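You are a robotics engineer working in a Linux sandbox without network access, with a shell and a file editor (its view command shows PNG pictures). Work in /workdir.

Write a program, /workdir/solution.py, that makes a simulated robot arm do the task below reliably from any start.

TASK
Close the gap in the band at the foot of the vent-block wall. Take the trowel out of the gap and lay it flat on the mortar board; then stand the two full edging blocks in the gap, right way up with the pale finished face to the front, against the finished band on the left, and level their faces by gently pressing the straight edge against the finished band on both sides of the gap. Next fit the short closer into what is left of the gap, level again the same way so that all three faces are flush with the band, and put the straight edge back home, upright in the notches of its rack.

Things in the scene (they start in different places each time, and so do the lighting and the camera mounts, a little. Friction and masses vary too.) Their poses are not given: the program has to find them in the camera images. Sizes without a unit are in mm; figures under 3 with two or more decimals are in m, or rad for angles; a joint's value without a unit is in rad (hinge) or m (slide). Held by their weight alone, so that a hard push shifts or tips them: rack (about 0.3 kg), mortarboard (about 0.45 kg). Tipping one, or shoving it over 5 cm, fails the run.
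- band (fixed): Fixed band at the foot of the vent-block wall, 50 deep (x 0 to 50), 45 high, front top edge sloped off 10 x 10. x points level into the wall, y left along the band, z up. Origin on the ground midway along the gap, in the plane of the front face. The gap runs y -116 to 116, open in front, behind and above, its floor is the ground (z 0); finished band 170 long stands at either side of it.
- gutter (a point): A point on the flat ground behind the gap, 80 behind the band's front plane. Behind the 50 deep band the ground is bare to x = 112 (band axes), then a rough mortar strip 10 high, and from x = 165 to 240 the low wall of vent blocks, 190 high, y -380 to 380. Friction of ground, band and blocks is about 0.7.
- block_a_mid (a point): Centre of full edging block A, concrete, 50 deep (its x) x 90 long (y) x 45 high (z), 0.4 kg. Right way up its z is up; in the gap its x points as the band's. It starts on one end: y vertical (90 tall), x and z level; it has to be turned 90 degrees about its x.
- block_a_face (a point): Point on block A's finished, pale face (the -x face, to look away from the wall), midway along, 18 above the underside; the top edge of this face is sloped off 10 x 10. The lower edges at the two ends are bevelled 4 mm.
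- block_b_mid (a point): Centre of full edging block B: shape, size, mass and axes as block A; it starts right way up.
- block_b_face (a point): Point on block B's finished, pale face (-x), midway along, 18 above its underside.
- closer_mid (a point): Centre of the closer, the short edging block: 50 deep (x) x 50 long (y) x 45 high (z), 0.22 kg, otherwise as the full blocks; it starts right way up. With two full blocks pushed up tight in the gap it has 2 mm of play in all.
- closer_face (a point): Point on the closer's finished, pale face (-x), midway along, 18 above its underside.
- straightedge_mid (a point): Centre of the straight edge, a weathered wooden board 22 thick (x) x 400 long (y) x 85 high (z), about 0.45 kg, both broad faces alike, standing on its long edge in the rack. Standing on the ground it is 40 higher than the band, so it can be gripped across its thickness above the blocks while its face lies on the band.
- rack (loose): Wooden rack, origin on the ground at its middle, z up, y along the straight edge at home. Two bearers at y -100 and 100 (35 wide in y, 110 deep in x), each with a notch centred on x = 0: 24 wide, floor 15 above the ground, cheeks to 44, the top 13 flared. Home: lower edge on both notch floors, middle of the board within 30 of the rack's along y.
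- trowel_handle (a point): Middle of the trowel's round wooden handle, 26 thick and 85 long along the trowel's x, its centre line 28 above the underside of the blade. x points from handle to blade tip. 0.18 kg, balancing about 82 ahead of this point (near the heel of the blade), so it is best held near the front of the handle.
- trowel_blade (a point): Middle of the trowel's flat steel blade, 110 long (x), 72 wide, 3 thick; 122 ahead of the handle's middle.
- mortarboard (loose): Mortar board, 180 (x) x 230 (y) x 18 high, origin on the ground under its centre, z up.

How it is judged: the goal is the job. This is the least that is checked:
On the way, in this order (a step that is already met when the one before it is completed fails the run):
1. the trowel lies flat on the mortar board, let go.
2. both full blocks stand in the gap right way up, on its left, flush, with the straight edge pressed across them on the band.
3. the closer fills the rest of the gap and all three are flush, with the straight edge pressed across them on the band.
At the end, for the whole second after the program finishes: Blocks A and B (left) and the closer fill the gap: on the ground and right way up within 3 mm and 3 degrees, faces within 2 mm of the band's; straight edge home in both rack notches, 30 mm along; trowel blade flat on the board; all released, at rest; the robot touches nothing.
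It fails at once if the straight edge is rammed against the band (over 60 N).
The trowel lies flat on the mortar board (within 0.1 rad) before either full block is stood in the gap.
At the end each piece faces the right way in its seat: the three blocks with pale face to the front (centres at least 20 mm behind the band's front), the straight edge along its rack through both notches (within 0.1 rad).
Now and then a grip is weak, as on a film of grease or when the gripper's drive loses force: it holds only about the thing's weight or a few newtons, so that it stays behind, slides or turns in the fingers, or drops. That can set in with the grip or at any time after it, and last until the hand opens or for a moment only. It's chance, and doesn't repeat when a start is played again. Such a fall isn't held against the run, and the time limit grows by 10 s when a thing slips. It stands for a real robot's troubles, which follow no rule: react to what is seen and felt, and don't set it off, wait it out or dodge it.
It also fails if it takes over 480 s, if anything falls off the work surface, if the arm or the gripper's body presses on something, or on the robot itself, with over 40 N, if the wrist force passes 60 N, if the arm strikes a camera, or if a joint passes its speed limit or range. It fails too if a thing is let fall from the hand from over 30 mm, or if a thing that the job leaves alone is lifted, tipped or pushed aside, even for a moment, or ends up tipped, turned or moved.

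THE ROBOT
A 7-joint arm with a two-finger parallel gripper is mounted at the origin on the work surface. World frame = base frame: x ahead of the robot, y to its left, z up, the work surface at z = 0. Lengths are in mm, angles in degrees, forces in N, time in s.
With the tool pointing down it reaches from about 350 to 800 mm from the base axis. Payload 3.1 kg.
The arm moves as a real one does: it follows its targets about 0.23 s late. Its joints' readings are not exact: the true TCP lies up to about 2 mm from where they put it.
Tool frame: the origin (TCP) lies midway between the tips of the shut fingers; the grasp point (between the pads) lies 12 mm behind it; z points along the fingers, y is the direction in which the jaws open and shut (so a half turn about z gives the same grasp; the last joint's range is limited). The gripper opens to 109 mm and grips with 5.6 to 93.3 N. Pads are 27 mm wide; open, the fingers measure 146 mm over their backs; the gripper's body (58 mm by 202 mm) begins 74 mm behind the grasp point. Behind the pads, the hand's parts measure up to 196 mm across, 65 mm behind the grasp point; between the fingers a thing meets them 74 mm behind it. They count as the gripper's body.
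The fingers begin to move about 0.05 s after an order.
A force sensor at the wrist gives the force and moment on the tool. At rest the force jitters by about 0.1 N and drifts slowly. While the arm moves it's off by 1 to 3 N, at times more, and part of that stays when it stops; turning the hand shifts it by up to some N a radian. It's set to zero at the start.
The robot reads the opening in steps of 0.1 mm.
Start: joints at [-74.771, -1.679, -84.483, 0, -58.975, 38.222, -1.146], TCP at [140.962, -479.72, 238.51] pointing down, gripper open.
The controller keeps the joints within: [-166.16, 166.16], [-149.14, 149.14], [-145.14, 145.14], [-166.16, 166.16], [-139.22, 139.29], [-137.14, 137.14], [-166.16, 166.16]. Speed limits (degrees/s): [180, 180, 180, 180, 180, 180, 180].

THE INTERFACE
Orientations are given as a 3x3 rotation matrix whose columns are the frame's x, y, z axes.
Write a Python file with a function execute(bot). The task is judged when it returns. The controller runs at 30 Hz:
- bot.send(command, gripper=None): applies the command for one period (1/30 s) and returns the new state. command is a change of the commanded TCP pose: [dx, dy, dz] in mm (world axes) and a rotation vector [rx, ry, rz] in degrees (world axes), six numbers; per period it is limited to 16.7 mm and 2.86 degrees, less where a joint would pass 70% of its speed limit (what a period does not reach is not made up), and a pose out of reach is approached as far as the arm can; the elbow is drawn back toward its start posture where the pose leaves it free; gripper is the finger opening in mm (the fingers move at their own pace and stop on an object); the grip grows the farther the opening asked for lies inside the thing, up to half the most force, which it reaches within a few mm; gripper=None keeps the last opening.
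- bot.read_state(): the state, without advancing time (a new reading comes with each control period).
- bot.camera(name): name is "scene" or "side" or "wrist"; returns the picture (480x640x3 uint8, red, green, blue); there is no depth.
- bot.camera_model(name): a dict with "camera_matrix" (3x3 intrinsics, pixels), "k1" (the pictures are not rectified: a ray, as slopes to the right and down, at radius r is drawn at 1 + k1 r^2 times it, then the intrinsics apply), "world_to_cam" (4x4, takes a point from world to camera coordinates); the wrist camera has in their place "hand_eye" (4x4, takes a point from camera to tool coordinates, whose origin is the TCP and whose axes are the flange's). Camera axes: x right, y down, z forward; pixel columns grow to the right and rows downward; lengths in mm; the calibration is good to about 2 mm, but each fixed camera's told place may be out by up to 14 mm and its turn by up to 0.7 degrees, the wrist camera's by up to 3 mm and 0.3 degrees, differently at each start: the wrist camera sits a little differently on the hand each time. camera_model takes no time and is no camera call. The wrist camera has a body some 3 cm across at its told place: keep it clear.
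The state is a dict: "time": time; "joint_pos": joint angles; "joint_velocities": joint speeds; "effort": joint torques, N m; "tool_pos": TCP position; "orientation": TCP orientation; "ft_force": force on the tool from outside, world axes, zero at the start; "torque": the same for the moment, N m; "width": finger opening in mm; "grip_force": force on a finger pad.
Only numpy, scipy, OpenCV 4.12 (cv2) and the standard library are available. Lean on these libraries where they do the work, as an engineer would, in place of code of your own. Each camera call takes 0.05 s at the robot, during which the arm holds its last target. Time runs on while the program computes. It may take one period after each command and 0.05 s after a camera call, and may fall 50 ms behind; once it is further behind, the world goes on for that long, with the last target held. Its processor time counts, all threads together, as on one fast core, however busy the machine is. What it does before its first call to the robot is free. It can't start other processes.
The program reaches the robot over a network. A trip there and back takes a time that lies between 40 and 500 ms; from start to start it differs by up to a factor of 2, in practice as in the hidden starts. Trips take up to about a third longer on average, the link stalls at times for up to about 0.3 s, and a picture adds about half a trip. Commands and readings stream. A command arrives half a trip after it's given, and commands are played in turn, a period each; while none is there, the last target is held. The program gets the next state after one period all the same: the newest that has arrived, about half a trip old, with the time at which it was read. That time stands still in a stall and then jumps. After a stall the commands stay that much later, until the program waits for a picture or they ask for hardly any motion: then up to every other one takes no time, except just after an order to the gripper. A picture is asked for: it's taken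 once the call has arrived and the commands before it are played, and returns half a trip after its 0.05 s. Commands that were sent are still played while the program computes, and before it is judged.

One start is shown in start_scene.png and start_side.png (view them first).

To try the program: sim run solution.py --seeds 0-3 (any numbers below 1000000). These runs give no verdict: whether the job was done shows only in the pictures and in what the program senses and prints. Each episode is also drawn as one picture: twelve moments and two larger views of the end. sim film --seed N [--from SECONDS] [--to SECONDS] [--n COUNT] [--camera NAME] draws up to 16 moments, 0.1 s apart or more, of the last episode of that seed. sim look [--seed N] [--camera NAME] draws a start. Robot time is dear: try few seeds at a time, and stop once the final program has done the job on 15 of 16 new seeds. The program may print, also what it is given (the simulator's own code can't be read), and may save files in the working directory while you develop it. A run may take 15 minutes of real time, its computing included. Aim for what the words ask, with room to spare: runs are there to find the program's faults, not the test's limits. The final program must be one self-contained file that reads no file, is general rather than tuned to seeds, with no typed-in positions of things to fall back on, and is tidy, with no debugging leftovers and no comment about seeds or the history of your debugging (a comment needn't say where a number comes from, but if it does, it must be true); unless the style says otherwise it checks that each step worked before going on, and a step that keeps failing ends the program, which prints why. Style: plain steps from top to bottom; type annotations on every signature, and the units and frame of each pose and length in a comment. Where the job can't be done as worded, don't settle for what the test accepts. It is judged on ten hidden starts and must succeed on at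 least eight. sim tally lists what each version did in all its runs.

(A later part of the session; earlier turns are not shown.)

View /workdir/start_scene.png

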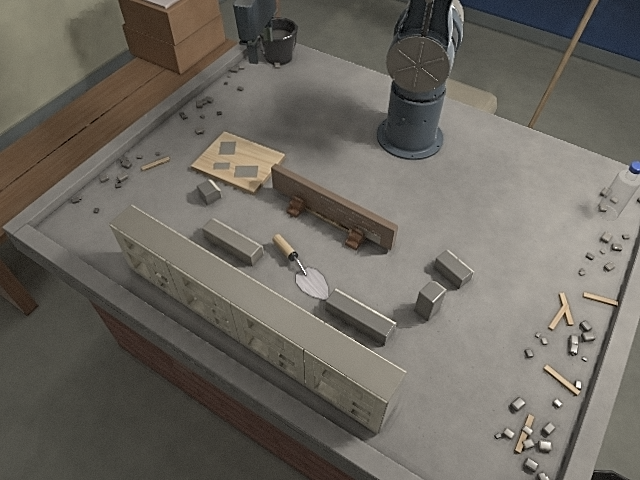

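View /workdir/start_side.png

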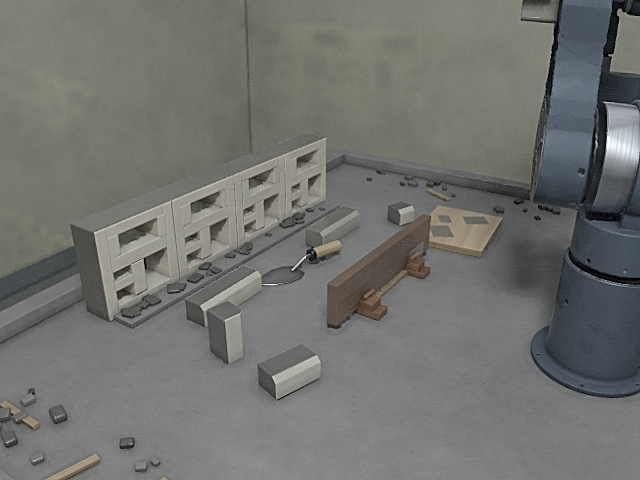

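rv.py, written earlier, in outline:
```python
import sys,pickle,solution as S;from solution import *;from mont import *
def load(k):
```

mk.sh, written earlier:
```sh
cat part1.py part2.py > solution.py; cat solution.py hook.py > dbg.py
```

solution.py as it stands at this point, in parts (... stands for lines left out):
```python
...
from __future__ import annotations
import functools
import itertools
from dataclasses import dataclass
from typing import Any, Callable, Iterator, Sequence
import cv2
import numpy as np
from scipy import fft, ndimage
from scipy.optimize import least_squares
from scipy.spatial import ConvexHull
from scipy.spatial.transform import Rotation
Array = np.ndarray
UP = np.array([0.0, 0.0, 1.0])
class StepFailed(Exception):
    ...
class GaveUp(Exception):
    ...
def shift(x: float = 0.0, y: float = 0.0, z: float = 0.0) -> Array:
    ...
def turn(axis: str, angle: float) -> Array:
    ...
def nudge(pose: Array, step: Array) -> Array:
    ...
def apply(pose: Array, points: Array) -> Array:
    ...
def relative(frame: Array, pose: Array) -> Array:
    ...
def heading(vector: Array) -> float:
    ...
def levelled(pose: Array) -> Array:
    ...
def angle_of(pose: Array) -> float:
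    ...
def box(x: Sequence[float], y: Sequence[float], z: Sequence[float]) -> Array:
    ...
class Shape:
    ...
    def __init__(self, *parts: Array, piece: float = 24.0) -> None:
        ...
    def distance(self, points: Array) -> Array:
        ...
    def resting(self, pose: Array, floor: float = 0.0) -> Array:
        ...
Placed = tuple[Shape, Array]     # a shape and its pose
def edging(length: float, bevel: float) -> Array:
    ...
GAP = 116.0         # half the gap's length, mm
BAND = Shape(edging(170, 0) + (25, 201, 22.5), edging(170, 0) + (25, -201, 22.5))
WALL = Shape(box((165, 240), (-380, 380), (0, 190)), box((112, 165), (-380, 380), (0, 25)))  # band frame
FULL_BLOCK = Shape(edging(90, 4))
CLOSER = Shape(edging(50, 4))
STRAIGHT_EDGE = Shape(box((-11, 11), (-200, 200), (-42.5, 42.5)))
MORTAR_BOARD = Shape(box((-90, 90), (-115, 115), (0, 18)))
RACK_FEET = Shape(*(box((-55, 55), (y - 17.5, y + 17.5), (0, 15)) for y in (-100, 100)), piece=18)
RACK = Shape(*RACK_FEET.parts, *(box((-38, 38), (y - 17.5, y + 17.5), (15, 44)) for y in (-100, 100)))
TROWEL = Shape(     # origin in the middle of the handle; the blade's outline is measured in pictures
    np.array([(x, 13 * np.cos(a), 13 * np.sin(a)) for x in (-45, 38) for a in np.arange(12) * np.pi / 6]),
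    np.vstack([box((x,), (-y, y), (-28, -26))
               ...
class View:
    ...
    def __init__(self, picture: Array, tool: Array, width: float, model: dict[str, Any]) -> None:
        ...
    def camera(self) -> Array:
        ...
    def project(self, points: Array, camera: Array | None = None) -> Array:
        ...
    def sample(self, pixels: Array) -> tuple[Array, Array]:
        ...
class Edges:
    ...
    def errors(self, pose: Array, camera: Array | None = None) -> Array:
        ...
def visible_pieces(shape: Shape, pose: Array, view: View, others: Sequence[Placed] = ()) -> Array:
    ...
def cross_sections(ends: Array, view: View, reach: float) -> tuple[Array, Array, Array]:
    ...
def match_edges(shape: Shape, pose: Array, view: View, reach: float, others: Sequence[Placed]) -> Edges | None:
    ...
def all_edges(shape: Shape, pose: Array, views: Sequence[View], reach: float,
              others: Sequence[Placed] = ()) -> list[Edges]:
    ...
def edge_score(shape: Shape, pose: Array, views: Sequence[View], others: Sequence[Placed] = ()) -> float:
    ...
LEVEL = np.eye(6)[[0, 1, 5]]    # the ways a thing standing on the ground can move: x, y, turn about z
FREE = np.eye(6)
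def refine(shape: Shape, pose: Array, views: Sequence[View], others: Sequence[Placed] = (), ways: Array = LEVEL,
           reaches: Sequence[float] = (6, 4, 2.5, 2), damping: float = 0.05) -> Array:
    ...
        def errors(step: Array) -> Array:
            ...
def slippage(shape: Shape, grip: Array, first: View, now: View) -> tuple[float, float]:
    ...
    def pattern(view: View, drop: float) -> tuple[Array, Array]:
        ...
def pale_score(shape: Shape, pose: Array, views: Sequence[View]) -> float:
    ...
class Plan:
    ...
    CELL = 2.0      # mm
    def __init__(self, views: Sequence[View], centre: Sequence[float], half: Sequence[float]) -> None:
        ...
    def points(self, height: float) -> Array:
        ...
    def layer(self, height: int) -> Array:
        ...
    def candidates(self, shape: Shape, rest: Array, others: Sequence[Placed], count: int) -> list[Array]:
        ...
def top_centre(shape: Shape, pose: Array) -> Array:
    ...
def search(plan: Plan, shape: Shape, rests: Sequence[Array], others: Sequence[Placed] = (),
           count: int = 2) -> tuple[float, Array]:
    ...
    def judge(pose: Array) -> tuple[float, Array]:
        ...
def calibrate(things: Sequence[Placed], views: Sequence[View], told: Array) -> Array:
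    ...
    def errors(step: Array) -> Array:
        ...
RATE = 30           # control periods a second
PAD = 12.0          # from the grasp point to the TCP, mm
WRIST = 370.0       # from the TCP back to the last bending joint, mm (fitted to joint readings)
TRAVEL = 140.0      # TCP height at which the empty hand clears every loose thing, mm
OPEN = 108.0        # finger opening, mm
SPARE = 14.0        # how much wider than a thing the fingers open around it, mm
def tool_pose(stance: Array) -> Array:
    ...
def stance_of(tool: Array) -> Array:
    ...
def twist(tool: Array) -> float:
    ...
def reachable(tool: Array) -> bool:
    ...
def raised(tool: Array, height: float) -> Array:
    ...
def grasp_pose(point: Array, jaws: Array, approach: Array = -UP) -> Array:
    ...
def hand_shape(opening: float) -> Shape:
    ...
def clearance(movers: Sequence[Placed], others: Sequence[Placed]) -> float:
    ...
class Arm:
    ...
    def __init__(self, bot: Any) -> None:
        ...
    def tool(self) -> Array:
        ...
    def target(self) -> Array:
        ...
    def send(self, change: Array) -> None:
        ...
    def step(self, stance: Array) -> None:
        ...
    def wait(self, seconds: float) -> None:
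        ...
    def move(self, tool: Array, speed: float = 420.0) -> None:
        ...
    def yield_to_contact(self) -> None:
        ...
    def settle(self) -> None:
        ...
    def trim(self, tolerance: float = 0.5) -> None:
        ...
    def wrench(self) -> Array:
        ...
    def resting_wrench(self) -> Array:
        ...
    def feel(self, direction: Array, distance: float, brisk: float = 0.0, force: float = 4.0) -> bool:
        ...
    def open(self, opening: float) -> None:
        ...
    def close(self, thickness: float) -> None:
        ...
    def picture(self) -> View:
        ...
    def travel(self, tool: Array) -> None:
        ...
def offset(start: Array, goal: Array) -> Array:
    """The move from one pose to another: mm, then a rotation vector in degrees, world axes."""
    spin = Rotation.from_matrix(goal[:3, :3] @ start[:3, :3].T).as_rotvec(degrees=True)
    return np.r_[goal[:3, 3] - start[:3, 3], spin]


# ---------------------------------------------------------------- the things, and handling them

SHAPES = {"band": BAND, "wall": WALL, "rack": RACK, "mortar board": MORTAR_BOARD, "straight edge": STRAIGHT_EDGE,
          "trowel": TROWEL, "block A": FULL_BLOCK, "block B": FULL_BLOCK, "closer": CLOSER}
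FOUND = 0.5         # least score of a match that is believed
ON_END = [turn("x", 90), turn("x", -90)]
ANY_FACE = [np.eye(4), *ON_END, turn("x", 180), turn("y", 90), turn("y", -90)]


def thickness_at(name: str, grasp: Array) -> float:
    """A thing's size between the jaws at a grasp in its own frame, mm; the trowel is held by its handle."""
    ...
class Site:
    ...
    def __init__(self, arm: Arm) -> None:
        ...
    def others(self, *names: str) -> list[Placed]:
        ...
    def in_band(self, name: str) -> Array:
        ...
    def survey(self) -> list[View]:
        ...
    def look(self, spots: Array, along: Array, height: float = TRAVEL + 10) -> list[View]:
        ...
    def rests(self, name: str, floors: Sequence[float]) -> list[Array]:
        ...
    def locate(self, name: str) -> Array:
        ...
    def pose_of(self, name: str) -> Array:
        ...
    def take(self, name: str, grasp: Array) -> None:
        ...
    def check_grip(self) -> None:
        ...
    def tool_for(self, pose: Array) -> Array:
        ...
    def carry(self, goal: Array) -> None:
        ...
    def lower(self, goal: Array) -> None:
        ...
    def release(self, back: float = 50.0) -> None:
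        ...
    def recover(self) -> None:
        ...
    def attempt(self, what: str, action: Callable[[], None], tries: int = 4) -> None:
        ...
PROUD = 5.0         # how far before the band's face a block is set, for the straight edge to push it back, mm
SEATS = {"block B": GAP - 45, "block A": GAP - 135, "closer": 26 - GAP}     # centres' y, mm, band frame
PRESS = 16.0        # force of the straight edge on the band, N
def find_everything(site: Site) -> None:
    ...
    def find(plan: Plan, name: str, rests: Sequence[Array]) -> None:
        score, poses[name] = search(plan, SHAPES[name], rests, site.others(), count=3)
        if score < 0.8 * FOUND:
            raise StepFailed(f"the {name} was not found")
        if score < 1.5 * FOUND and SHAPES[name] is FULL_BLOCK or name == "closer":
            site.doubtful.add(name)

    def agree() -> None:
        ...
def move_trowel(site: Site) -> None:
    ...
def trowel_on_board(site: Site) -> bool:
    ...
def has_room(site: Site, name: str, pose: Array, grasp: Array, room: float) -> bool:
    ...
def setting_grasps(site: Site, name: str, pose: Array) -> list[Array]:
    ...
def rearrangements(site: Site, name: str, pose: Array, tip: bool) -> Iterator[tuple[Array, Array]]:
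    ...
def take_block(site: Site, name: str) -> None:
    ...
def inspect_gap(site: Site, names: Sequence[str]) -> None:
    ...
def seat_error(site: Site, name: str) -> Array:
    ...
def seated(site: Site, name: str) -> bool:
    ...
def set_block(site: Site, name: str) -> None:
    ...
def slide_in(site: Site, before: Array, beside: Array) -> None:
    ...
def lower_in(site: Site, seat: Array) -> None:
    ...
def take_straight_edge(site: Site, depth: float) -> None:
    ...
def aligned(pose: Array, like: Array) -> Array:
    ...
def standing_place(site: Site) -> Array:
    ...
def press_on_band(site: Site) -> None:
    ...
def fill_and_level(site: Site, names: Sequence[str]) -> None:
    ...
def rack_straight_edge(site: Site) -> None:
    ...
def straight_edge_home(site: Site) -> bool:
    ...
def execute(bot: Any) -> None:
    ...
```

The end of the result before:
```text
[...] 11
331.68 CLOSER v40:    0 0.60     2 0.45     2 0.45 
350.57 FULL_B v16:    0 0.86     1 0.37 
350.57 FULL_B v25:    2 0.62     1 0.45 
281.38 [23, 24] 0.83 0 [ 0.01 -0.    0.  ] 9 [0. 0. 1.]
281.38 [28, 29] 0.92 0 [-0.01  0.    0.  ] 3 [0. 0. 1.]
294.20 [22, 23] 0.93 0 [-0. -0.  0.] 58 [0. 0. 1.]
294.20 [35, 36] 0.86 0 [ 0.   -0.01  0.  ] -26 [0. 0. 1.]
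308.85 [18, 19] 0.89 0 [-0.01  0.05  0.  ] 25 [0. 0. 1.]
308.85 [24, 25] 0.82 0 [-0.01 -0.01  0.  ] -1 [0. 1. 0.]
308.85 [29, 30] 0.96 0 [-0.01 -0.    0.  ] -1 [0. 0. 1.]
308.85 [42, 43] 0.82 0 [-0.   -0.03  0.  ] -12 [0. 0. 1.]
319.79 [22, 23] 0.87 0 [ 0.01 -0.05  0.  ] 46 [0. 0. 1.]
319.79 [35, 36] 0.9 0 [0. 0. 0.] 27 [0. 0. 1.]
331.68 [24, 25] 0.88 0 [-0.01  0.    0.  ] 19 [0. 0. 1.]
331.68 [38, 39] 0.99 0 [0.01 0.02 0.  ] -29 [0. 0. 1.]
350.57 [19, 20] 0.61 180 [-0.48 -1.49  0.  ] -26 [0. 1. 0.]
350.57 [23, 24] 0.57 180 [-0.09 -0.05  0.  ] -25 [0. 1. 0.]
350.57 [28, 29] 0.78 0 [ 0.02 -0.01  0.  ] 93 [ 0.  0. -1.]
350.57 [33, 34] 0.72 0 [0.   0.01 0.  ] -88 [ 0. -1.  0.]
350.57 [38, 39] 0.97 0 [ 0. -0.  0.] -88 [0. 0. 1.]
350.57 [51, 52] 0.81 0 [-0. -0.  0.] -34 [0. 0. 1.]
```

```bash
cd /workdir; sed -i 's/^FOUND = 0.5  /FOUND = 0.45 /; s/score < 1.5 \* FOUND and/score < 0.75 and/' part2.py; sh mk.sh; time sim run dbg.py --seeds 4,5,7,8 > o1.txt; cat o1.txt | grep -v "v0-10"
```

```text
seed 4: ran (345.27 s, 8.43 s of it while the program computed)
  peaks (forces smoothed over 0.04 s; joint_speed as a share of its limit): {'wrist_N': 15.45, 'joint_speed': 0.52}
  printed:
       37 s  done: find everything
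       [52.7] take trowel [610. -45.  16. 246.   0.]
       [54.9] grip TROWEL 0 0.97 Fz -2.2 gf 47 z 42 v12
       [58.5] grip TROWEL 0 0.96 Fz -2.2 gf 47 z 51 v13
       [62.2] grip TROWEL 1 0.91 Fz -2.1 gf 47 z 60 v14
       [67.8] feel [-0. -0. -1.] True 12.8 peak 10
       [77.7] search TROWEL 0.77 [ 406.19 -458.7    46.  ] h91.3 up[0 0 1] v15-16 cpu 0.2
       78 s  done: lay the trowel on the mortar board
       [85.8] take block B [443. 368.  14. 122.   0.]
       [88.9] grip FULL_BLOCK 0 0.90 Fz -3.9 gf 47 z 96 v18
       [93.2] grip FULL_BLOCK 0 0.79 Fz -3.8 gf 47 z 96 v19
       [97.8] feel [-0. -0. -1.] False 7.9 peak 1
       [103.9] feel [0.05 1.   0.  ] True 5.4 peak 11
       [107.5] feel [-0. -0. -1.] True 4.0 peak 14
      109 s  done: set the block B
       [122.6] take block A [552. 327.  42. 249. -45.]
       [124.7] grip FULL_BLOCK 0 0.98 Fz -4.4 gf 47 z 61 v21
       [131.6] grip FULL_BLOCK 0 0.77 Fz -4.8 gf 47 z 39 v22
       [138.3] feel [-0. -0. -1.] True 14.9 peak 11
       [149.1] search FULL_BLOCK 0.87 [551.12 282.64  22.5 ] h8.8 up[0 0 1] v23-24 cpu 0.6
       [156.8] take block A [551. 283.  14. 279.   0.]
       [158.8] grip FULL_BLOCK 0 0.71 Fz -4.5 gf 47 z 32 v26
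       [161.9] grip FULL_BLOCK 1 0.64 Fz -4.6 gf 47 z 32 v27
       [165.0] grip FULL_BLOCK 0 0.71 Fz -4.6 gf 47 z 32 v28
       [168.8] feel [-0. -0. -1.] False 7.9 peak 1
       [175.0] feel [0.05 1.   0.  ] True 5.3 peak 11
       [178.5] feel [-0. -0. -1.] True 4.1 peak 14
      180 s  done: set the block A
       [187.2] take straight edge [438. -24.  38. 270.   0.]
       [189.5] grip STRAIGHT_EDGE 0 0.65 Fz -5.9 gf 47 z 80 v30
       [192.4] grip STRAIGHT_EDGE 1 0.66 Fz -5.7 gf 47 z 65 v31
       [198.6] feel [-0. -0. -1.] True 12.4 peak 18
       [203.5] take straight edge [564.   4.  52. 267.   0.]
       [206.9] grip STRAIGHT_EDGE 0 0.80 Fz -5.9 gf 47 z 56 v33
       [220.8] feel [-0. -0. -1.] True 3.9 peak 16
       [220.8] press 17.3s max 15.2 dyaw 0.50
       [230.5] gap [646.83  -0.18   0.  ] h-3.0 up[0 0 1] [array([-0.2 , -0.32,  0.31]), array([ 0.21, -0.31,  0.03])] 0.38
      231 s  done: set and level the full blocks
       [238.6] search CLOSER 0.96 [ 547.43 -369.72   22.5 ] h9.7 up[0 0 1] v37-38 cpu 0.8
       [246.7] take closer [ 547. -370.   26.  100.    0.]
       [249.5] grip CLOSER 0 0.74 Fz -2.6 gf 47 z 80 v40
       [252.4] grip CLOSER 0 0.78 Fz -2.6 gf 47 z 80 v41
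       [255.5] grip CLOSER 0 0.69 Fz -2.4 gf 47 z 80 v42
       [269.2] feel [-0. -0. -1.] True 12.6 peak 15
       [269.2] lower_in ptp F [ 4.71  1.15 14.89] dy 0.252585848179919
      270 s  done: set the closer
       [277.1] take straight edge [565.   4.  52.  87.  -0.]
       [280.7] grip STRAIGHT_EDGE 1 0.88 Fz -5.8 gf 47 z 55 v44
       [295.2] feel [-0. -0. -1.] True 4.2 peak 18
       [295.2] press 18.0s max 15.5 dyaw 0.65
       [305.0] gap [647.14  -0.23   0.  ] h-3.0 up[0 0 1] [array([-0.22, -0.16,  0.13]), array([ 0.31, -0.3 ,  1.03]), array([-0.06, -0.47,  0.4 ])] 0.43
      305 s  done: fit the closer and level all three
       [317.7] take straight edge [564.   4.  23.  87.   0.]
       [320.1] grip STRAIGHT_EDGE 0 0.91 Fz -5.8 gf 47 z 65 v51
       [323.0] grip STRAIGHT_EDGE -1 0.81 Fz -5.9 gf 47 z 80 v52
       [329.7] feel [-0. -0. -1.] False 25.8 peak 1
       [334.0] feel [-0. -0. -1.] True 12.5 peak 19
       [342.1] search STRAIGHT_EDGE 0.72 [435.92 -29.96  57.5 ] h179.0 up[0 0 1] v53-54 cpu 0.7
      342 s  done: put the straight edge home
    file 281.38 he [ 2.13 -1.2  -3.8 ] jmin [ -75.  -20. -118.  -35.  -67.    4. -139.] jmax [ 52.  62. -39.  57. -38.  75. 131.]
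seed 5: ran (392.69 s, 9.89 s of it while the program computed)
  peaks (forces smoothed over 0.04 s; joint_speed as a share of its limit): {'wrist_N': 43.28, 'joint_speed': 0.55}
  printed:
       37 s  done: find everything
       [52.2] take trowel [592. -27.  16. 241.   0.]
       [54.0] grip TROWEL 0 0.77 Fz -2.0 gf 47 z 30 v12
       [59.4] grip TROWEL 0 0.75 Fz -2.1 gf 47 z 48 v13
       [64.8] feel [-0. -0. -1.] True 12.8 peak 11
       [71.9] search TROWEL 0.81 [ 382.43 -462.44   46.  ] h83.9 up[0 0 1] v14-15 cpu 0.1
       72 s  done: lay the trowel on the mortar board
       [81.1] take block B [566. 356.  14. 297.   0.]
       [83.0] grip FULL_BLOCK 0 0.91 Fz -3.8 gf 47 z 24 v17
       [87.0] grip FULL_BLOCK 1 0.51 Fz -3.8 gf 47 z 24 v18
       [90.5] feel [-0. -0. -1.] False 7.9 peak 0
       [96.7] feel [0.03 1.   0.  ] True 5.2 peak 10
       [99.9] feel [-0. -0. -1.] True 4.3 peak 16
      101 s  done: set the block B
       [107.8] search FULL_BLOCK 0.91 [428.04 320.46  45.  ] h-24.4 up[0 1 0] v19-20 cpu 0.9
       [119.3] take block A [428. 321.  39.  66.  25.]
       [121.3] grip FULL_BLOCK 2 0.54 Fz -2.9 gf 30 z 59 v22
       [128.2] grip FULL_BLOCK 8 0.25 Fz 17.4 gf 47 z 41 v23
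      128 s  set the block A: it moved in the fingers
       [130.4] feel [-0. -0. -1.] True 0.2 peak 12
       [143.1] search FULL_BLOCK 0.73 [427.29 298.15  45.  ] h4.8 up[0 1 0] v24-25 cpu 0.7
       [156.4] take block A [427. 300.  40. 275. -35.]
       [158.6] grip FULL_BLOCK 0 0.99 Fz -5.3 gf 47 z 60 v27
       [165.5] grip FULL_BLOCK 0 0.70 Fz -4.3 gf 47 z 40 v28
       [171.4] feel [-0. -0. -1.] True 13.7 peak 13
       [183.2] search FULL_BLOCK 0.83 [426.96 296.89  22.5 ] h4.8 up[0 0 1] v29-30 cpu 0.6
       [190.0] take block A [427. 297.  14. 275.   0.]
       [192.5] grip FULL_BLOCK 0 0.80 Fz -4.1 gf 47 z 40 v32
       [195.8] grip FULL_BLOCK 0 0.79 Fz -4.3 gf 47 z 40 v33
       [198.9] grip FULL_BLOCK 0 0.59 Fz -4.3 gf 47 z 40 v34
       [202.8] feel [-0. -0. -1.] False 7.9 peak 1
       [208.8] feel [0.03 1.   0.  ] True 5.2 peak 10
       [211.8] feel [-0. -0. -1.] True 4.1 peak 16
      213 s  done: set the block A
       [220.0] search STRAIGHT_EDGE 0.84 [421.93  -6.43  57.5 ] h178.1 up[0 0 1] v35-36 cpu 0.7
       [227.1] take straight edge [422.  -6.  38. 268.   0.]
       [229.4] grip STRAIGHT_EDGE 0 0.79 Fz -4.6 gf 47 z 80 v38
       [233.1] grip STRAIGHT_EDGE 0 0.78 Fz -4.5 gf 47 z 65 v39
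       [239.2] feel [-0. -0. -1.] True 12.4 peak 17
       [244.0] take straight edge [551.  20.  52. 268.   0.]
       [247.6] grip STRAIGHT_EDGE 0 0.70 Fz -4.8 gf 47 z 55 v41
       [261.9] feel [-0. -0. -1.] True 4.1 peak 18
       [261.9] press 17.9s max 15.7 dyaw 0.49
       [271.4] gap [643.13  17.41   0.  ] h-1.4 up[0 0 1] [array([ 0.08, -0.02,  0.02]), array([-0.11,  0.21,  0.02])] 0.51
      271 s  done: set and level the full blocks
       [281.0] search CLOSER 0.97 [ 573.39 -379.88   22.5 ] h-34.4 up[0 0 1] v45-46 cpu 0.8
       [290.0] take closer [ 573. -380.   14.  236.    0.]
       [292.8] grip CLOSER 0 0.88 Fz -2.8 gf 47 z 68 v48
       [297.0] grip CLOSER 0 0.65 Fz -2.8 gf 47 z 68 v49
       [310.3] feel [-0. -0. -1.] True 12.2 peak 15
       [310.3] lower_in ptp F [0.89 0.89 1.  ] dy 0.0
      312 s  done: set the closer
       [318.5] take straight edge [552.  20.  52. 268.   0.]
       [322.2] grip STRAIGHT_EDGE 0 0.77 Fz -4.9 gf 47 z 55 v51
       [336.4] feel [-0. -0. -1.] True 4.5 peak 17
       [336.4] press 17.9s max 14.8 dyaw 0.52
       [346.2] gap [643.12  17.66   0.  ] h-1.5 up[0 0 1] [array([-0.06, -0.16,  0.2 ]), array([-0.19, -0.93,  0.04]), array([-0.11, -0.23,  0.24])] 0.54
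      346 s  done: fit the closer and level all three
       [358.9] take straight edge [551.  20.  22. 269.   0.]
       [361.2] grip STRAIGHT_EDGE 0 0.93 Fz -5.0 gf 47 z 65 v58
       [364.9] grip STRAIGHT_EDGE 1 0.74 Fz -4.8 gf 47 z 80 v59
       [371.6] feel [-0. -0. -1.] False 25.8 peak 2
       [374.5] feel [-0. -0. -1.] True 6.7 peak 31
      375 s  put the straight edge home: it came down on something
       [376.9] feel [-0. -0. -1.] True 0.0 peak 29
       [389.6] search STRAIGHT_EDGE 0.83 [419.18 -17.    57.5 ] h177.4 up[0 0 1] v62-63 cpu 0.7
      390 s  done: put the straight edge home
    file 350.57 he [ 2.83  0.77 -2.24] jmin [ -75.  -23. -121.  -42.  -67.    5. -141.] jmax [ 63.  72. -34.  38. -31.  88. 146.]
seed 7: ran (355.26 s, 8.35 s of it while the program computed)
  peaks (forces smoothed over 0.04 s; joint_speed as a share of its limit): {'wrist_N': 15.63, 'joint_speed': 0.48}
  printed:
       35 s  done: find everything
       [48.2] take trowel [622.  -7.  16. 278.   0.]
       [50.8] grip TROWEL 0 0.90 Fz -2.2 gf 47 z 58 v12
       [55.2] grip TROWEL 1 0.91 Fz -2.2 gf 47 z 67 v13
       [58.5] grip TROWEL 1 0.81 Fz -2.1 gf 47 z 76 v14
       [64.2] feel [-0. -0. -1.] True 12.6 peak 9
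       [73.8] search TROWEL 0.77 [ 412.72 -459.15   46.  ] h96.3 up[0 0 1] v15-16 cpu 0.2
       74 s  done: lay the trowel on the mortar board
       [81.8] take block B [543. 345.  14. 119.   0.]
       [83.7] grip FULL_BLOCK 0 0.90 Fz -4.9 gf 47 z 24 v18
       [87.2] grip FULL_BLOCK 0 0.83 Fz -4.9 gf 47 z 24 v19
       [90.6] feel [-0. -0. -1.] False 7.9 peak 0
       [96.5] feel [0.03 1.   0.  ] True 5.1 peak 10
       [99.7] feel [-0. -0. -1.] True 4.1 peak 14
      101 s  done: set the block B
       [109.2] search FULL_BLOCK 0.78 [417.61 316.19  45.  ] h-25.6 up[0 1 0] v20-21 cpu 0.8
       [120.4] take block A [418. 316.  39.  64.  25.]
       [122.5] grip FULL_BLOCK 2 0.78 Fz -4.0 gf 47 z 59 v23
       [129.3] grip FULL_BLOCK -1 0.76 Fz -4.6 gf 47 z 42 v24
       [135.3] feel [-0. -0. -1.] True 13.8 peak 12
       [147.5] search FULL_BLOCK 0.94 [417.72 274.79  22.5 ] h4.3 up[0 0 1] v25-26 cpu 0.6
       [154.4] take block A [418. 275.  14.  94.   0.]
       [156.2] grip FULL_BLOCK 0 0.93 Fz -4.1 gf 47 z 32 v28
       [159.3] grip FULL_BLOCK 0 0.91 Fz -4.1 gf 47 z 32 v29
       [162.3] grip FULL_BLOCK 0 0.88 Fz -3.9 gf 47 z 32 v30
       [165.9] feel [-0. -0. -1.] False 7.9 peak 1
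       [171.6] feel [0.03 1.   0.  ] True 5.0 peak 9
       [175.4] feel [-0. -0. -1.] True 4.1 peak 14
      177 s  done: set the block A
       [184.2] take straight edge [437. -33.  38.  88.   0.]
       [186.5] grip STRAIGHT_EDGE 0 0.80 Fz -4.7 gf 47 z 80 v32
       [189.5] grip STRAIGHT_EDGE 0 0.68 Fz -4.4 gf 47 z 65 v33
       [195.5] feel [-0. -0. -1.] True 12.3 peak 18
      200 s  set and level the full blocks: the fingers grip with only 17 N
       [201.9] feel [-0. -0. -1.] False 1.6 peak 2
       [209.7] search STRAIGHT_EDGE 0.70 [557.29  25.29  42.5 ] h-2.3 up[0 0 1] v35-36 cpu 0.6
       [217.6] take straight edge [557.  25.  52.  88.   0.]
       [220.9] grip STRAIGHT_EDGE 0 0.92 Fz -4.6 gf 47 z 55 v38
       [234.9] feel [-0. -0. -1.] True 4.3 peak 16
       [234.9] press 17.2s max 15.1 dyaw 0.68
       [244.2] gap [638.93  22.82   0.  ] h-1.9 up[0 0 1] [array([ 0.05, -0.17,  0.  ]), array([ 0.04, -0.11,  0.34])] 0.39
      244 s  done: set and level the full blocks
       [253.5] search CLOSER 0.95 [ 561.67 -355.82   22.5 ] h-17.0 up[0 0 1] v42-43 cpu 0.9
       [260.4] take closer [ 562. -356.   14.   73.    0.]
       [262.7] grip CLOSER 0 0.75 Fz -2.8 gf 47 z 68 v45
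       [266.9] grip CLOSER 1 0.67 Fz -2.6 gf 47 z 68 v46
       [280.2] feel [-0. -0. -1.] True 12.4 peak 14
       [280.2] lower_in ptp F [1.03 0.91 0.7 ] dy 0.0
      281 s  done: set the closer
       [288.5] take straight edge [557.  26.  52.  88.  -0.]
       [291.9] grip STRAIGHT_EDGE 0 0.83 Fz -4.4 gf 47 z 55 v48
       [306.3] feel [-0. -0. -1.] True 4.6 peak 15
       [306.3] press 17.6s max 15.1 dyaw 0.51
       [315.7] gap [638.99  22.8    0.  ] h-1.9 up[0 0 1] [array([-0.  , -0.11,  0.09]), array([ 0.1 , -0.57,  0.14]), array([ 0.1 , -0.01,  0.63])] 0.39
      316 s  done: fit the closer and level all three
       [328.1] take straight edge [557.  26.  22.  88.  -0.]
       [330.4] grip STRAIGHT_EDGE 0 0.85 Fz -4.5 gf 47 z 65 v55
       [333.3] grip STRAIGHT_EDGE 0 0.68 Fz -4.5 gf 47 z 80 v56
       [340.0] feel [-0. -0. -1.] False 25.8 peak 1
       [344.4] feel [-0. -0. -1.] True 12.8 peak 19
       [352.3] search STRAIGHT_EDGE 0.75 [434.97 -31.69  57.5 ] h177.8 up[0 0 1] v57-58 cpu 0.9
      352 s  done: put the straight edge home
    file 310.17 he [ 1.1  -2.04 -0.98] jmin [ -75.  -24. -124.  -40.  -67.    4. -144.] jmax [ 63.  74. -37.  22. -34.  89. 147.]
seed 8: ran (379.68 s, 8.45 s of it while the program computed)
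  peaks (forces smoothed over 0.04 s; joint_speed as a share of its limit): {'wrist_N': 15.19, 'joint_speed': 0.54}
  printed:
       35 s  done: find everything
       [48.8] take trowel [610. -21.  16. 260.   0.]
       [51.3] grip TROWEL 0 0.91 Fz -2.1 gf 47 z 65 v12
       [55.0] grip TROWEL 0 0.83 Fz -1.9 gf 47 z 74 v13
       [58.8] grip TROWEL 1 0.89 Fz -2.1 gf 47 z 83 v14
       [65.0] feel [-0. -0. -1.] True 13.1 peak 11
       [74.5] search TROWEL 0.75 [ 389.19 -462.04   46.  ] h91.9 up[0 0 1] v15-16 cpu 0.1
       75 s  done: lay the trowel on the mortar board
       [82.3] take block B [449. 336.  20.  83.   0.]
       [85.5] grip FULL_BLOCK 0 0.84 Fz -3.8 gf 36 z 118 v18
       [89.3] grip FULL_BLOCK 0 0.80 Fz -3.8 gf 36 z 118 v19
       [94.7] feel [-0. -0. -1.] False 7.9 peak 1
       [102.2] feel [-0.03  1.    0.  ] False 12.0 peak 4
      102 s  set the block B: its neighbour on the left was not felt
       [105.3] feel [-0. -0. -1.] False 5.9 peak 3
       [112.4] search FULL_BLOCK 0.83 [648.64  99.18  22.5 ] h1.4 up[0 0 1] v20-21 cpu 0.7
       [119.7] take block B [649.  99.  14.  91.   0.]
       [122.2] grip FULL_BLOCK 0 0.92 Fz -3.7 gf 47 z 68 v23
       [124.4] grip FULL_BLOCK 0 0.90 Fz -3.6 gf 47 z 68 v24
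       [128.7] feel [-0. -0. -1.] False 7.9 peak 2
       [134.3] feel [-0.03  1.    0.  ] True 4.1 peak 10
       [137.8] feel [-0. -0. -1.] True 4.2 peak 12
      139 s  done: set the block B
       [153.7] take block A [538. 317.  42. 257. -45.]
       [155.6] grip FULL_BLOCK 0 0.92 Fz -3.5 gf 47 z 61 v26
       [161.6] grip FULL_BLOCK 1 0.61 Fz -5.1 gf 47 z 39 v27
       [167.8] feel [-0. -0. -1.] True 14.9 peak 10
       [177.5] search FULL_BLOCK 0.77 [537.14 312.54  22.5 ] h17.0 up[0 0 1] v28-29 cpu 0.6
       [184.1] take block A [537. 313.  14. 287.   0.]
       [185.8] grip FULL_BLOCK 0 0.73 Fz -4.4 gf 47 z 32 v31
       [188.9] grip FULL_BLOCK 0 0.72 Fz -4.4 gf 47 z 32 v32
       [191.8] grip FULL_BLOCK 0 0.73 Fz -4.4 gf 47 z 32 v33
       [195.2] feel [-0. -0. -1.] False 7.9 peak 1
       [201.1] feel [-0.03  1.    0.  ] True 5.7 peak 6
       [204.8] feel [-0. -0. -1.] True 3.7 peak 11
      206 s  done: set the block A
       [213.9] take straight edge [423. -37.  38. 268.   0.]
       [216.0] grip STRAIGHT_EDGE 0 0.82 Fz -4.9 gf 47 z 80 v35
       [219.6] grip STRAIGHT_EDGE 0 0.67 Fz -4.8 gf 47 z 65 v36
       [225.5] feel [-0. -0. -1.] True 12.2 peak 17
       [229.9] take straight edge [547.  26.  52. 272.  -0.]
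       [233.3] grip STRAIGHT_EDGE 0 0.63 Fz -4.7 gf 47 z 55 v38
       [246.9] feel [-0. -0. -1.] True 3.8 peak 17
       [246.9] press 17.0s max 14.9 dyaw 0.54
       [256.0] gap [630.5  29.2   0. ] h1.9 up[0 0 1] [array([-0.01, -1.25,  0.54]), array([ 0.01, -0.13,  0.05])] 0.47
      256 s  done: set and level the full blocks
       [264.9] search CLOSER 0.89 [ 560.59 -357.68   22.5 ] h-18.7 up[0 0 1] v42-43 cpu 0.7
       [273.4] take closer [ 561. -358.   14.  251.    0.]
       [275.9] grip CLOSER 1 0.44 Fz -2.8 gf 47 z 68 v45
       [278.7] grip CLOSER 2 0.35 Fz -2.7 gf 47 z 68 v46
       [281.5] grip CLOSER 40 0.33 Fz -2.6 gf 47 z 68 v47
      282 s  set the closer: it moved in the fingers
       [295.5] feel [-0. -0. -1.] True 54.3 peak 13
       [302.4] search CLOSER 0.98 [652.93 -60.12  22.5 ] h1.2 up[0 0 1] v48-49 cpu 1.1
      302 s  done: set the closer
       [308.3] search STRAIGHT_EDGE 0.72 [547.74  25.85  42.5 ] h-178.5 up[0 0 1] v50-51 cpu 0.8
       [314.4] take straight edge [548.  26.  52. 271.   0.]
       [317.7] grip STRAIGHT_EDGE 0 0.72 Fz -4.8 gf 47 z 55 v53
       [331.9] feel [-0. -0. -1.] True 4.3 peak 13
       [331.9] press 17.4s max 15.2 dyaw 0.61
       [341.2] gap [630.45  28.95   0.  ] h1.9 up[0 0 1] [array([-0.15, -0.8 ,  0.41]), array([ 0.1 , -0.89,  0.16]), array([ 0.37, -0.06,  0.1 ])] 0.43
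      341 s  done: fit the closer and level all three
       [353.4] take straight edge [547.  27.  23. 272.  -0.]
       [355.5] grip STRAIGHT_EDGE 1 0.70 Fz -4.9 gf 47 z 65 v60
       [358.3] grip STRAIGHT_EDGE 0 0.45 Fz -4.9 gf 47 z 80 v61
       [365.1] feel [-0. -0. -1.] False 25.8 peak 1
       [369.3] feel [-0. -0. -1.] True 12.5 peak 18
       [376.8] search STRAIGHT_EDGE 0.74 [420.63 -31.25  57.5 ] h-2.4 up[0 0 1] v62-63 cpu 0.8
      377 s  done: put the straight edge home
    file 322.04 he [-1.3  -1.42 -0.5 ] jmin [ -75.  -20. -117.  -36.  -67.    6. -142.] jmax [ 56.  58. -40.  53. -35.  70. 133.]
seed 4 drawn, picture: /workdir/pics/film_27_4.png
seed 5 drawn, picture: /workdir/pics/film_27_5.png
seed 7 drawn, picture: /workdir/pics/film_27_7.png
seed 8 drawn, picture: /workdir/pics/film_27_8.png
4 run

real	8m12.669s
user	0m0.049s
sys	0m0.015s
```

```bash
cd /workdir; python3 - <<'E'
from rv import *
import glob
def show(k,a,b,n):
    D,V=load(k);L=D['log']
    for r in L[(L[:,0]>a)&(L[:,0]<b)][::n]: print(r[0].round(1),r[1:5],r[6:9],r[9:12],r[12:15],r[15:17])
    print();return D,V
D,V=show('350.57',368,379,12)
I=[draw(V[i],[(getattr(S,e[1]),e[2]) for e in D['ev'] if e[0] in('grip','search') and i in e[3]]) for i in(59,62,63)]+D['end']
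D,V=show('281.38',257,270,12);I+=[D['end'][1]]
mont(I,c=3)
for f in sorted(glob.glob('d/r_*')):
    try:D,V=load(f[4:-3])
    except Exception: continue
    L=D['log'];last=None;out=''
    for e in D['ev']:
        if e[0]!='grip':continue
        v=V[e[3][0]];j=np.searchsorted(L[:,0],v.t)
        if last is None or np.ptp(L[last:j,15])>3:
            last=j;i=j
            while L[i,16]>0.5:i-=1
            f0=L[i-8:i-3,11].mean();out+=f' |{e[1][:2]}';continue
        out+=' %.1f'%(f0-L[j-3:j,11].mean())
    print(out)
E
```

View /workdir/m.png

```text
368.1 [419.36 -16.89  65.92 267.83] [419.1  -16.68  69.51] [ 0.04 -1.55 -4.72] [-0.06  0.   -0.07] [21.82 46.65]
368.5 [419.36 -16.89  63.72 267.83] [419.09 -16.69  67.59] [ 0.17 -1.68 -4.49] [-0.05  0.   -0.07] [21.82 46.65]
368.9 [419.36 -16.89  61.52 267.83] [419.09 -16.69  65.16] [ 0.2  -1.75 -4.58] [-0.06  0.02 -0.06] [21.82 46.65]
369.3 [419.36 -16.89  59.32 267.83] [419.09 -16.69  62.91] [ 0.13 -1.7  -4.92] [-0.06  0.02 -0.07] [21.82 46.65]
369.7 [419.36 -16.89  57.12 267.83] [419.1  -16.57  60.89] [-0.03 -1.6  -4.67] [-0.08  0.01 -0.08] [21.82 46.65]
370.1 [419.36 -16.89  54.92 267.83] [419.41 -16.6   58.65] [ 0.41 -1.55 -4.84] [-0.08 -0.05 -0.08] [21.82 46.65]
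370.5 [419.36 -16.89  52.72 267.83] [419.28 -16.58  56.39] [ 0.59 -1.92 -4.81] [-0.08 -0.1  -0.01] [21.82 46.65]
370.9 [419.36 -16.89  50.52 267.83] [419.16 -16.59  54.1 ] [ 0.56 -1.9  -4.43] [-0.11 -0.16  0.  ] [21.82 46.65]
371.3 [419.36 -16.89  50.15 267.83] [419.09 -16.58  51.95] [ 0.65 -1.79 -4.48] [-0.08 -0.14  0.01] [21.82 46.65]
371.7 [419.36 -16.89  50.   267.83] [419.07 -16.58  49.97] [ 0.55 -1.95 -4.57] [-0.09 -0.16  0.01] [21.82 46.65]
372.1 [419.36 -16.89  49.27 267.83] [419.1  -16.59  49.75] [ 0.45 -1.74 -4.54] [-0.08 -0.14 -0.  ] [21.82 46.65]
372.5 [419.36 -16.89  47.07 267.83] [419.1  -16.58  49.45] [ 0.42 -1.91 -4.68] [-0.07 -0.11 -0.01] [21.82 46.65]
372.9 [419.36 -16.89  44.87 267.83] [419.1  -16.59  47.77] [ 0.75 -1.67 -4.36] [-0.09 -0.14 -0.  ] [21.82 46.65]
373.3 [419.36 -16.89  42.67 267.83] [419.09 -16.57  45.43] [ 0.63 -1.63 -4.38] [-0.09 -0.14  0.  ] [21.82 46.65]
373.7 [419.36 -16.89  40.72 267.83] [419.09 -16.59  43.5 ] [ 0.65 -1.6  -4.4 ] [-0.08 -0.13 -0.01] [21.82 46.65]
374.1 [419.19 -16.61  43.29 267.83] [419.21 -16.61  43.29] [-3.61 -1.49 15.79] [-0.    0.85 -0.05] [21.82 46.65]
374.5 [419.19 -16.61  43.29 267.83] [419.24 -16.62  43.27] [-5.93 -1.31 26.18] [ 0.04  1.4  -0.04] [21.82 46.65]
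374.9 [419.24 -16.62  43.27 267.83] [419.2  -16.61  43.29] [-3.35 -1.62 13.41] [-0.01  0.79 -0.04] [21.82 46.65]
375.3 [419.2  -16.61  43.29 267.83] [419.2  -16.61  43.29] [-3.19 -1.55 12.83] [-0.02  0.75 -0.05] [21.82 46.65]
375.7 [419.2  -16.61  41.45 267.83] [419.19 -16.62  43.29] [-3.14 -1.54 12.93] [-0.02  0.75 -0.05] [21.82 46.65]
376.1 [419.2  -16.61  39.25 267.83] [419.2  -16.61  43.29] [-3.12 -1.57 12.82] [-0.02  0.76 -0.05] [21.82 46.65]
376.5 [419.22 -16.61  43.27 267.83] [419.23 -16.62  43.27] [-5.6  -1.31 25.84] [ 0.04  1.35 -0.04] [21.82 46.65]
376.9 [419.22 -16.61  43.27 267.83] [419.26 -16.62  43.23] [-9.15 -1.07 42.08] [ 0.14  2.19 -0.04] [21.82 46.65]
377.3 [419.22 -16.61  43.27 267.83] [419.2  -16.62  43.29] [-3.65 -1.61 16.42] [ 0.01  0.92 -0.05] [21.82 46.65]
377.7 [419.22 -16.61  56.92 267.83] [419.62 -16.61  42.55] [ 0.69 -1.52 -0.74] [-0.06 -0.08 -0.08] [35.84  0.  ]
378.1 [419.22 -16.61  92.97 267.83] [417.85 -16.48  43.98] [-0.34 -1.85 -1.53] [-0.08  0.02 -0.06] [35.84  0.  ]
378.5 [419.22 -16.61 132.27 267.83] [419.92 -16.49  75.71] [-0.84 -1.65 -0.66] [-0.08  0.   -0.07] [35.84  0.  ]
378.9 [413.12   8.62 144.54 267.83] [417.88 -16.31 106.8 ] [-0.79 -1.29 -1.32] [-0.07  0.04 -0.06] [35.84  0.  ]

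257.0 [662.13 -91.09  76.5   87.03] [661.76 -90.88  76.25] [-0.21  0.76 -2.38] [0.05 0.02 0.01] [49.72 46.64]
257.4 [662.13 -91.09  75.81  87.03] [661.78 -90.88  76.15] [-0.15  0.6  -2.31] [0.06 0.03 0.01] [49.72 46.64]
257.8 [662.13 -91.09  74.62  87.03] [661.86 -90.89  76.06] [-0.22  0.6  -2.35] [0.04 0.01 0.01] [49.72 46.64]
258.2 [662.13 -91.09  73.43  87.03] [661.84 -90.78  74.84] [-0.34  0.87 -2.56] [ 0.06 -0.01 -0.01] [49.72 46.64]
258.6 [662.13 -91.09  72.23  87.03] [661.84 -90.79  73.68] [-0.06  0.72 -2.46] [0.06 0.01 0.01] [49.72 46.64]
259.0 [662.13 -91.09  71.04  87.03] [661.88 -90.8   72.71] [-0.14  0.7  -2.26] [ 0.07 -0.01 -0.  ] [49.72 46.64]
259.4 [662.13 -91.09  69.86  87.03] [661.82 -90.79  71.31] [-0.24  0.81 -2.3 ] [ 0.06 -0.   -0.01] [49.72 46.64]
259.8 [662.13 -91.09  68.66  87.03] [661.84 -90.78  70.18] [-0.25  0.73 -2.33] [0.07 0.01 0.01] [49.72 46.64]
260.2 [662.13 -91.09  67.47  87.03] [661.81 -90.79  68.91] [-0.24  0.73 -2.37] [ 0.06  0.01 -0.  ] [49.72 46.64]
260.6 [662.13 -91.09  66.28  87.03] [661.79 -90.78  67.7 ] [-0.05  0.64 -2.35] [0.08 0.01 0.  ] [49.72 46.64]
261.0 [662.13 -91.09  65.09  87.03] [661.8  -90.79  66.46] [-0.21  0.79 -2.49] [0.09 0.02 0.01] [49.72 46.64]
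261.4 [662.13 -91.09  62.69  87.03] [661.8  -90.87  65.32] [-0.29  0.6  -2.44] [ 0.07  0.03 -0.  ] [49.72 46.64]
261.8 [662.13 -91.09  59.11  87.03] [661.91 -90.91  63.92] [-0.16  0.85 -2.19] [0.08 0.01 0.  ] [49.72 46.64]
262.2 [662.13 -91.09  55.57  87.03] [661.93 -90.91  61.57] [ 0.03  0.88 -2.08] [0.06 0.01 0.  ] [49.72 46.64]
262.6 [662.13 -91.09  52.05  87.03] [661.78 -90.91  58.13] [-0.23  0.81 -2.44] [ 0.06 -0.   -0.  ] [49.72 46.64]
263.0 [662.13 -91.09  48.47  87.03] [661.81 -90.91  54.45] [-0.25  0.52 -2.29] [ 0.07  0.01 -0.01] [49.72 46.64]
263.4 [662.13 -91.09  44.92  87.03] [661.81 -90.89  50.88] [-0.06  0.6  -2.55] [0.07 0.02 0.  ] [49.72 46.64]
263.8 [662.13 -91.09  41.35  87.03] [661.81 -90.9   47.39] [-0.33  0.67 -2.08] [ 0.08  0.01 -0.  ] [49.72 46.64]
264.2 [662.13 -91.09  38.37  87.03] [661.81 -90.9   44.2 ] [-0.34  0.82 -2.39] [0.06 0.01 0.  ] [49.72 46.64]
264.6 [662.13 -91.09  38.37  87.03] [661.81 -90.9   40.19] [-0.35  0.62 -2.33] [0.07 0.   0.  ] [49.72 46.64]
264.9 [662.13 -91.09  38.37  87.03] [661.7  -90.89  38.17] [-0.15  0.71 -2.61] [ 0.07  0.01 -0.  ] [49.72 46.64]
265.4 [662.13 -91.09  36.91  87.03] [661.88 -90.92  38.07] [-0.11  0.69 -2.55] [0.07 0.   0.  ] [49.72 46.64]
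265.7 [662.13 -91.09  34.71  87.03] [661.98 -90.93  37.91] [-0.23  0.86 -2.41] [0.07 0.01 0.01] [49.72 46.64]
266.2 [662.13 -91.09  32.51  87.03] [661.71 -90.89  35.66] [-0.34  0.79 -2.46] [ 0.07 -0.    0.  ] [49.72 46.64]
266.6 [662.13 -91.09  30.31  87.03] [661.8  -90.9   33.58] [-0.    0.68 -2.32] [ 0.07  0.01 -0.  ] [49.72 46.64]
267.0 [662.13 -91.09  28.77  87.03] [661.8  -90.91  31.44] [-0.44  0.74 -2.41] [0.07 0.03 0.  ] [49.72 46.64]
267.4 [662.13 -91.09  27.57  87.03] [661.8  -90.84  29.22] [-0.19  0.62 -2.58] [ 0.07  0.02 -0.01] [49.72 46.64]
267.8 [662.13 -91.09  26.37  87.03] [661.85 -90.82  27.96] [-0.09  0.76 -2.3 ] [ 0.07 -0.   -0.01] [49.72 46.64]
268.2 [662.13 -91.09  25.17  87.03] [661.81 -90.81  26.63] [-0.21  0.73 -2.59] [ 0.07  0.02 -0.  ] [49.72 46.64]
268.6 [662.13 -91.09  23.97  87.03] [661.86 -90.83  25.79] [-0.9   0.86  0.21] [0.09 0.18 0.01] [49.72 46.64]
269.0 [661.87 -90.84  25.78  87.03] [661.86 -90.83  25.76] [-3.63  1.34  9.23] [0.21 0.71 0.  ] [49.72 46.64]
269.4 [661.87 -90.84  25.78  87.03] [661.86 -90.83  25.75] [-4.55  0.73 12.03] [ 0.11  0.94 -0.  ] [49.72 46.64]
269.8 [661.87 -90.84  25.78  87.03] [661.41 -90.55  23.87] [-1.11  0.9  -0.84] [0.09 0.12 0.01] [62.25  0.  ]

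 |TR 2.0 1.8 1.9 |FU 3.7 3.7 |FU 4.2 4.5 |FU 3.8 4.1 4.3 |ST 5.8 5.6 |ST 5.2 |CL 2.5 2.6 2.4 |ST 5.3 |ST 5.7 5.6
 |TR 1.8 1.6 |FU 4.4 4.5 |FU 4.8 6.6 |FU 4.8 4.7 |ST 5.6 5.5 |ST 5.2 |CL 2.5 2.4 |ST 5.5 |ST 5.5 5.5
 |TR 1.9 1.9 1.8 |FU |FU 3.7 4.1 4.0 |FU 4.8 3.1 |FU 4.9 4.8 |ST 4.9 4.8 |ST 4.3 |CL 2.4 2.4 2.5 |ST 4.8 |ST 4.9 |ST 4.7 4.6
 |TR 1.8 1.8 1.8 |FU 4.7 4.7 |FU 3.7 4.3 |FU 3.5 3.4 3.5 |ST 4.0 4.1 |ST 3.9 |CL 2.4 2.3 |ST 4.0 |ST 4.2 4.0
 |TR 1.8 1.8 |FU 4.7 4.4 |FU 4.7 5.1 |FU 4.6 4.7 |ST 4.7 4.5 |ST 4.1 |CL 2.3 2.1 |ST 4.5 |ST 4.7 4.6
 |TR 1.9 1.8 1.8 |FU 3.6 3.6 |FU 3.6 3.3 |FU 3.9 5.3 |FU 3.8 4.0 4.0 |ST 4.7 4.6 |ST 4.2 |CL 2.5 2.2 2.3 |ST 4.2 |ST 4.5 4.4
 |TR 1.9 1.8 1.7 |FU 3.7 3.7 3.7 |FU 4.9 4.5 |FU 4.7 4.7 4.7 |ST 5.1 5.0 |ST 4.7 |CL 2.4 2.4 2.2 |ST -0.1 |ST 5.1 4.8
 |TR 1.7 1.9 |FU 4.0 3.7 |FU 2.7 -17.5 |FU 4.1 3.1 |FU 4.1 4.3 4.2 |ST 4.4 4.2 |ST 4.2 |CL 2.2 2.1 |ST 4.4 |ST 4.4 4.4
```

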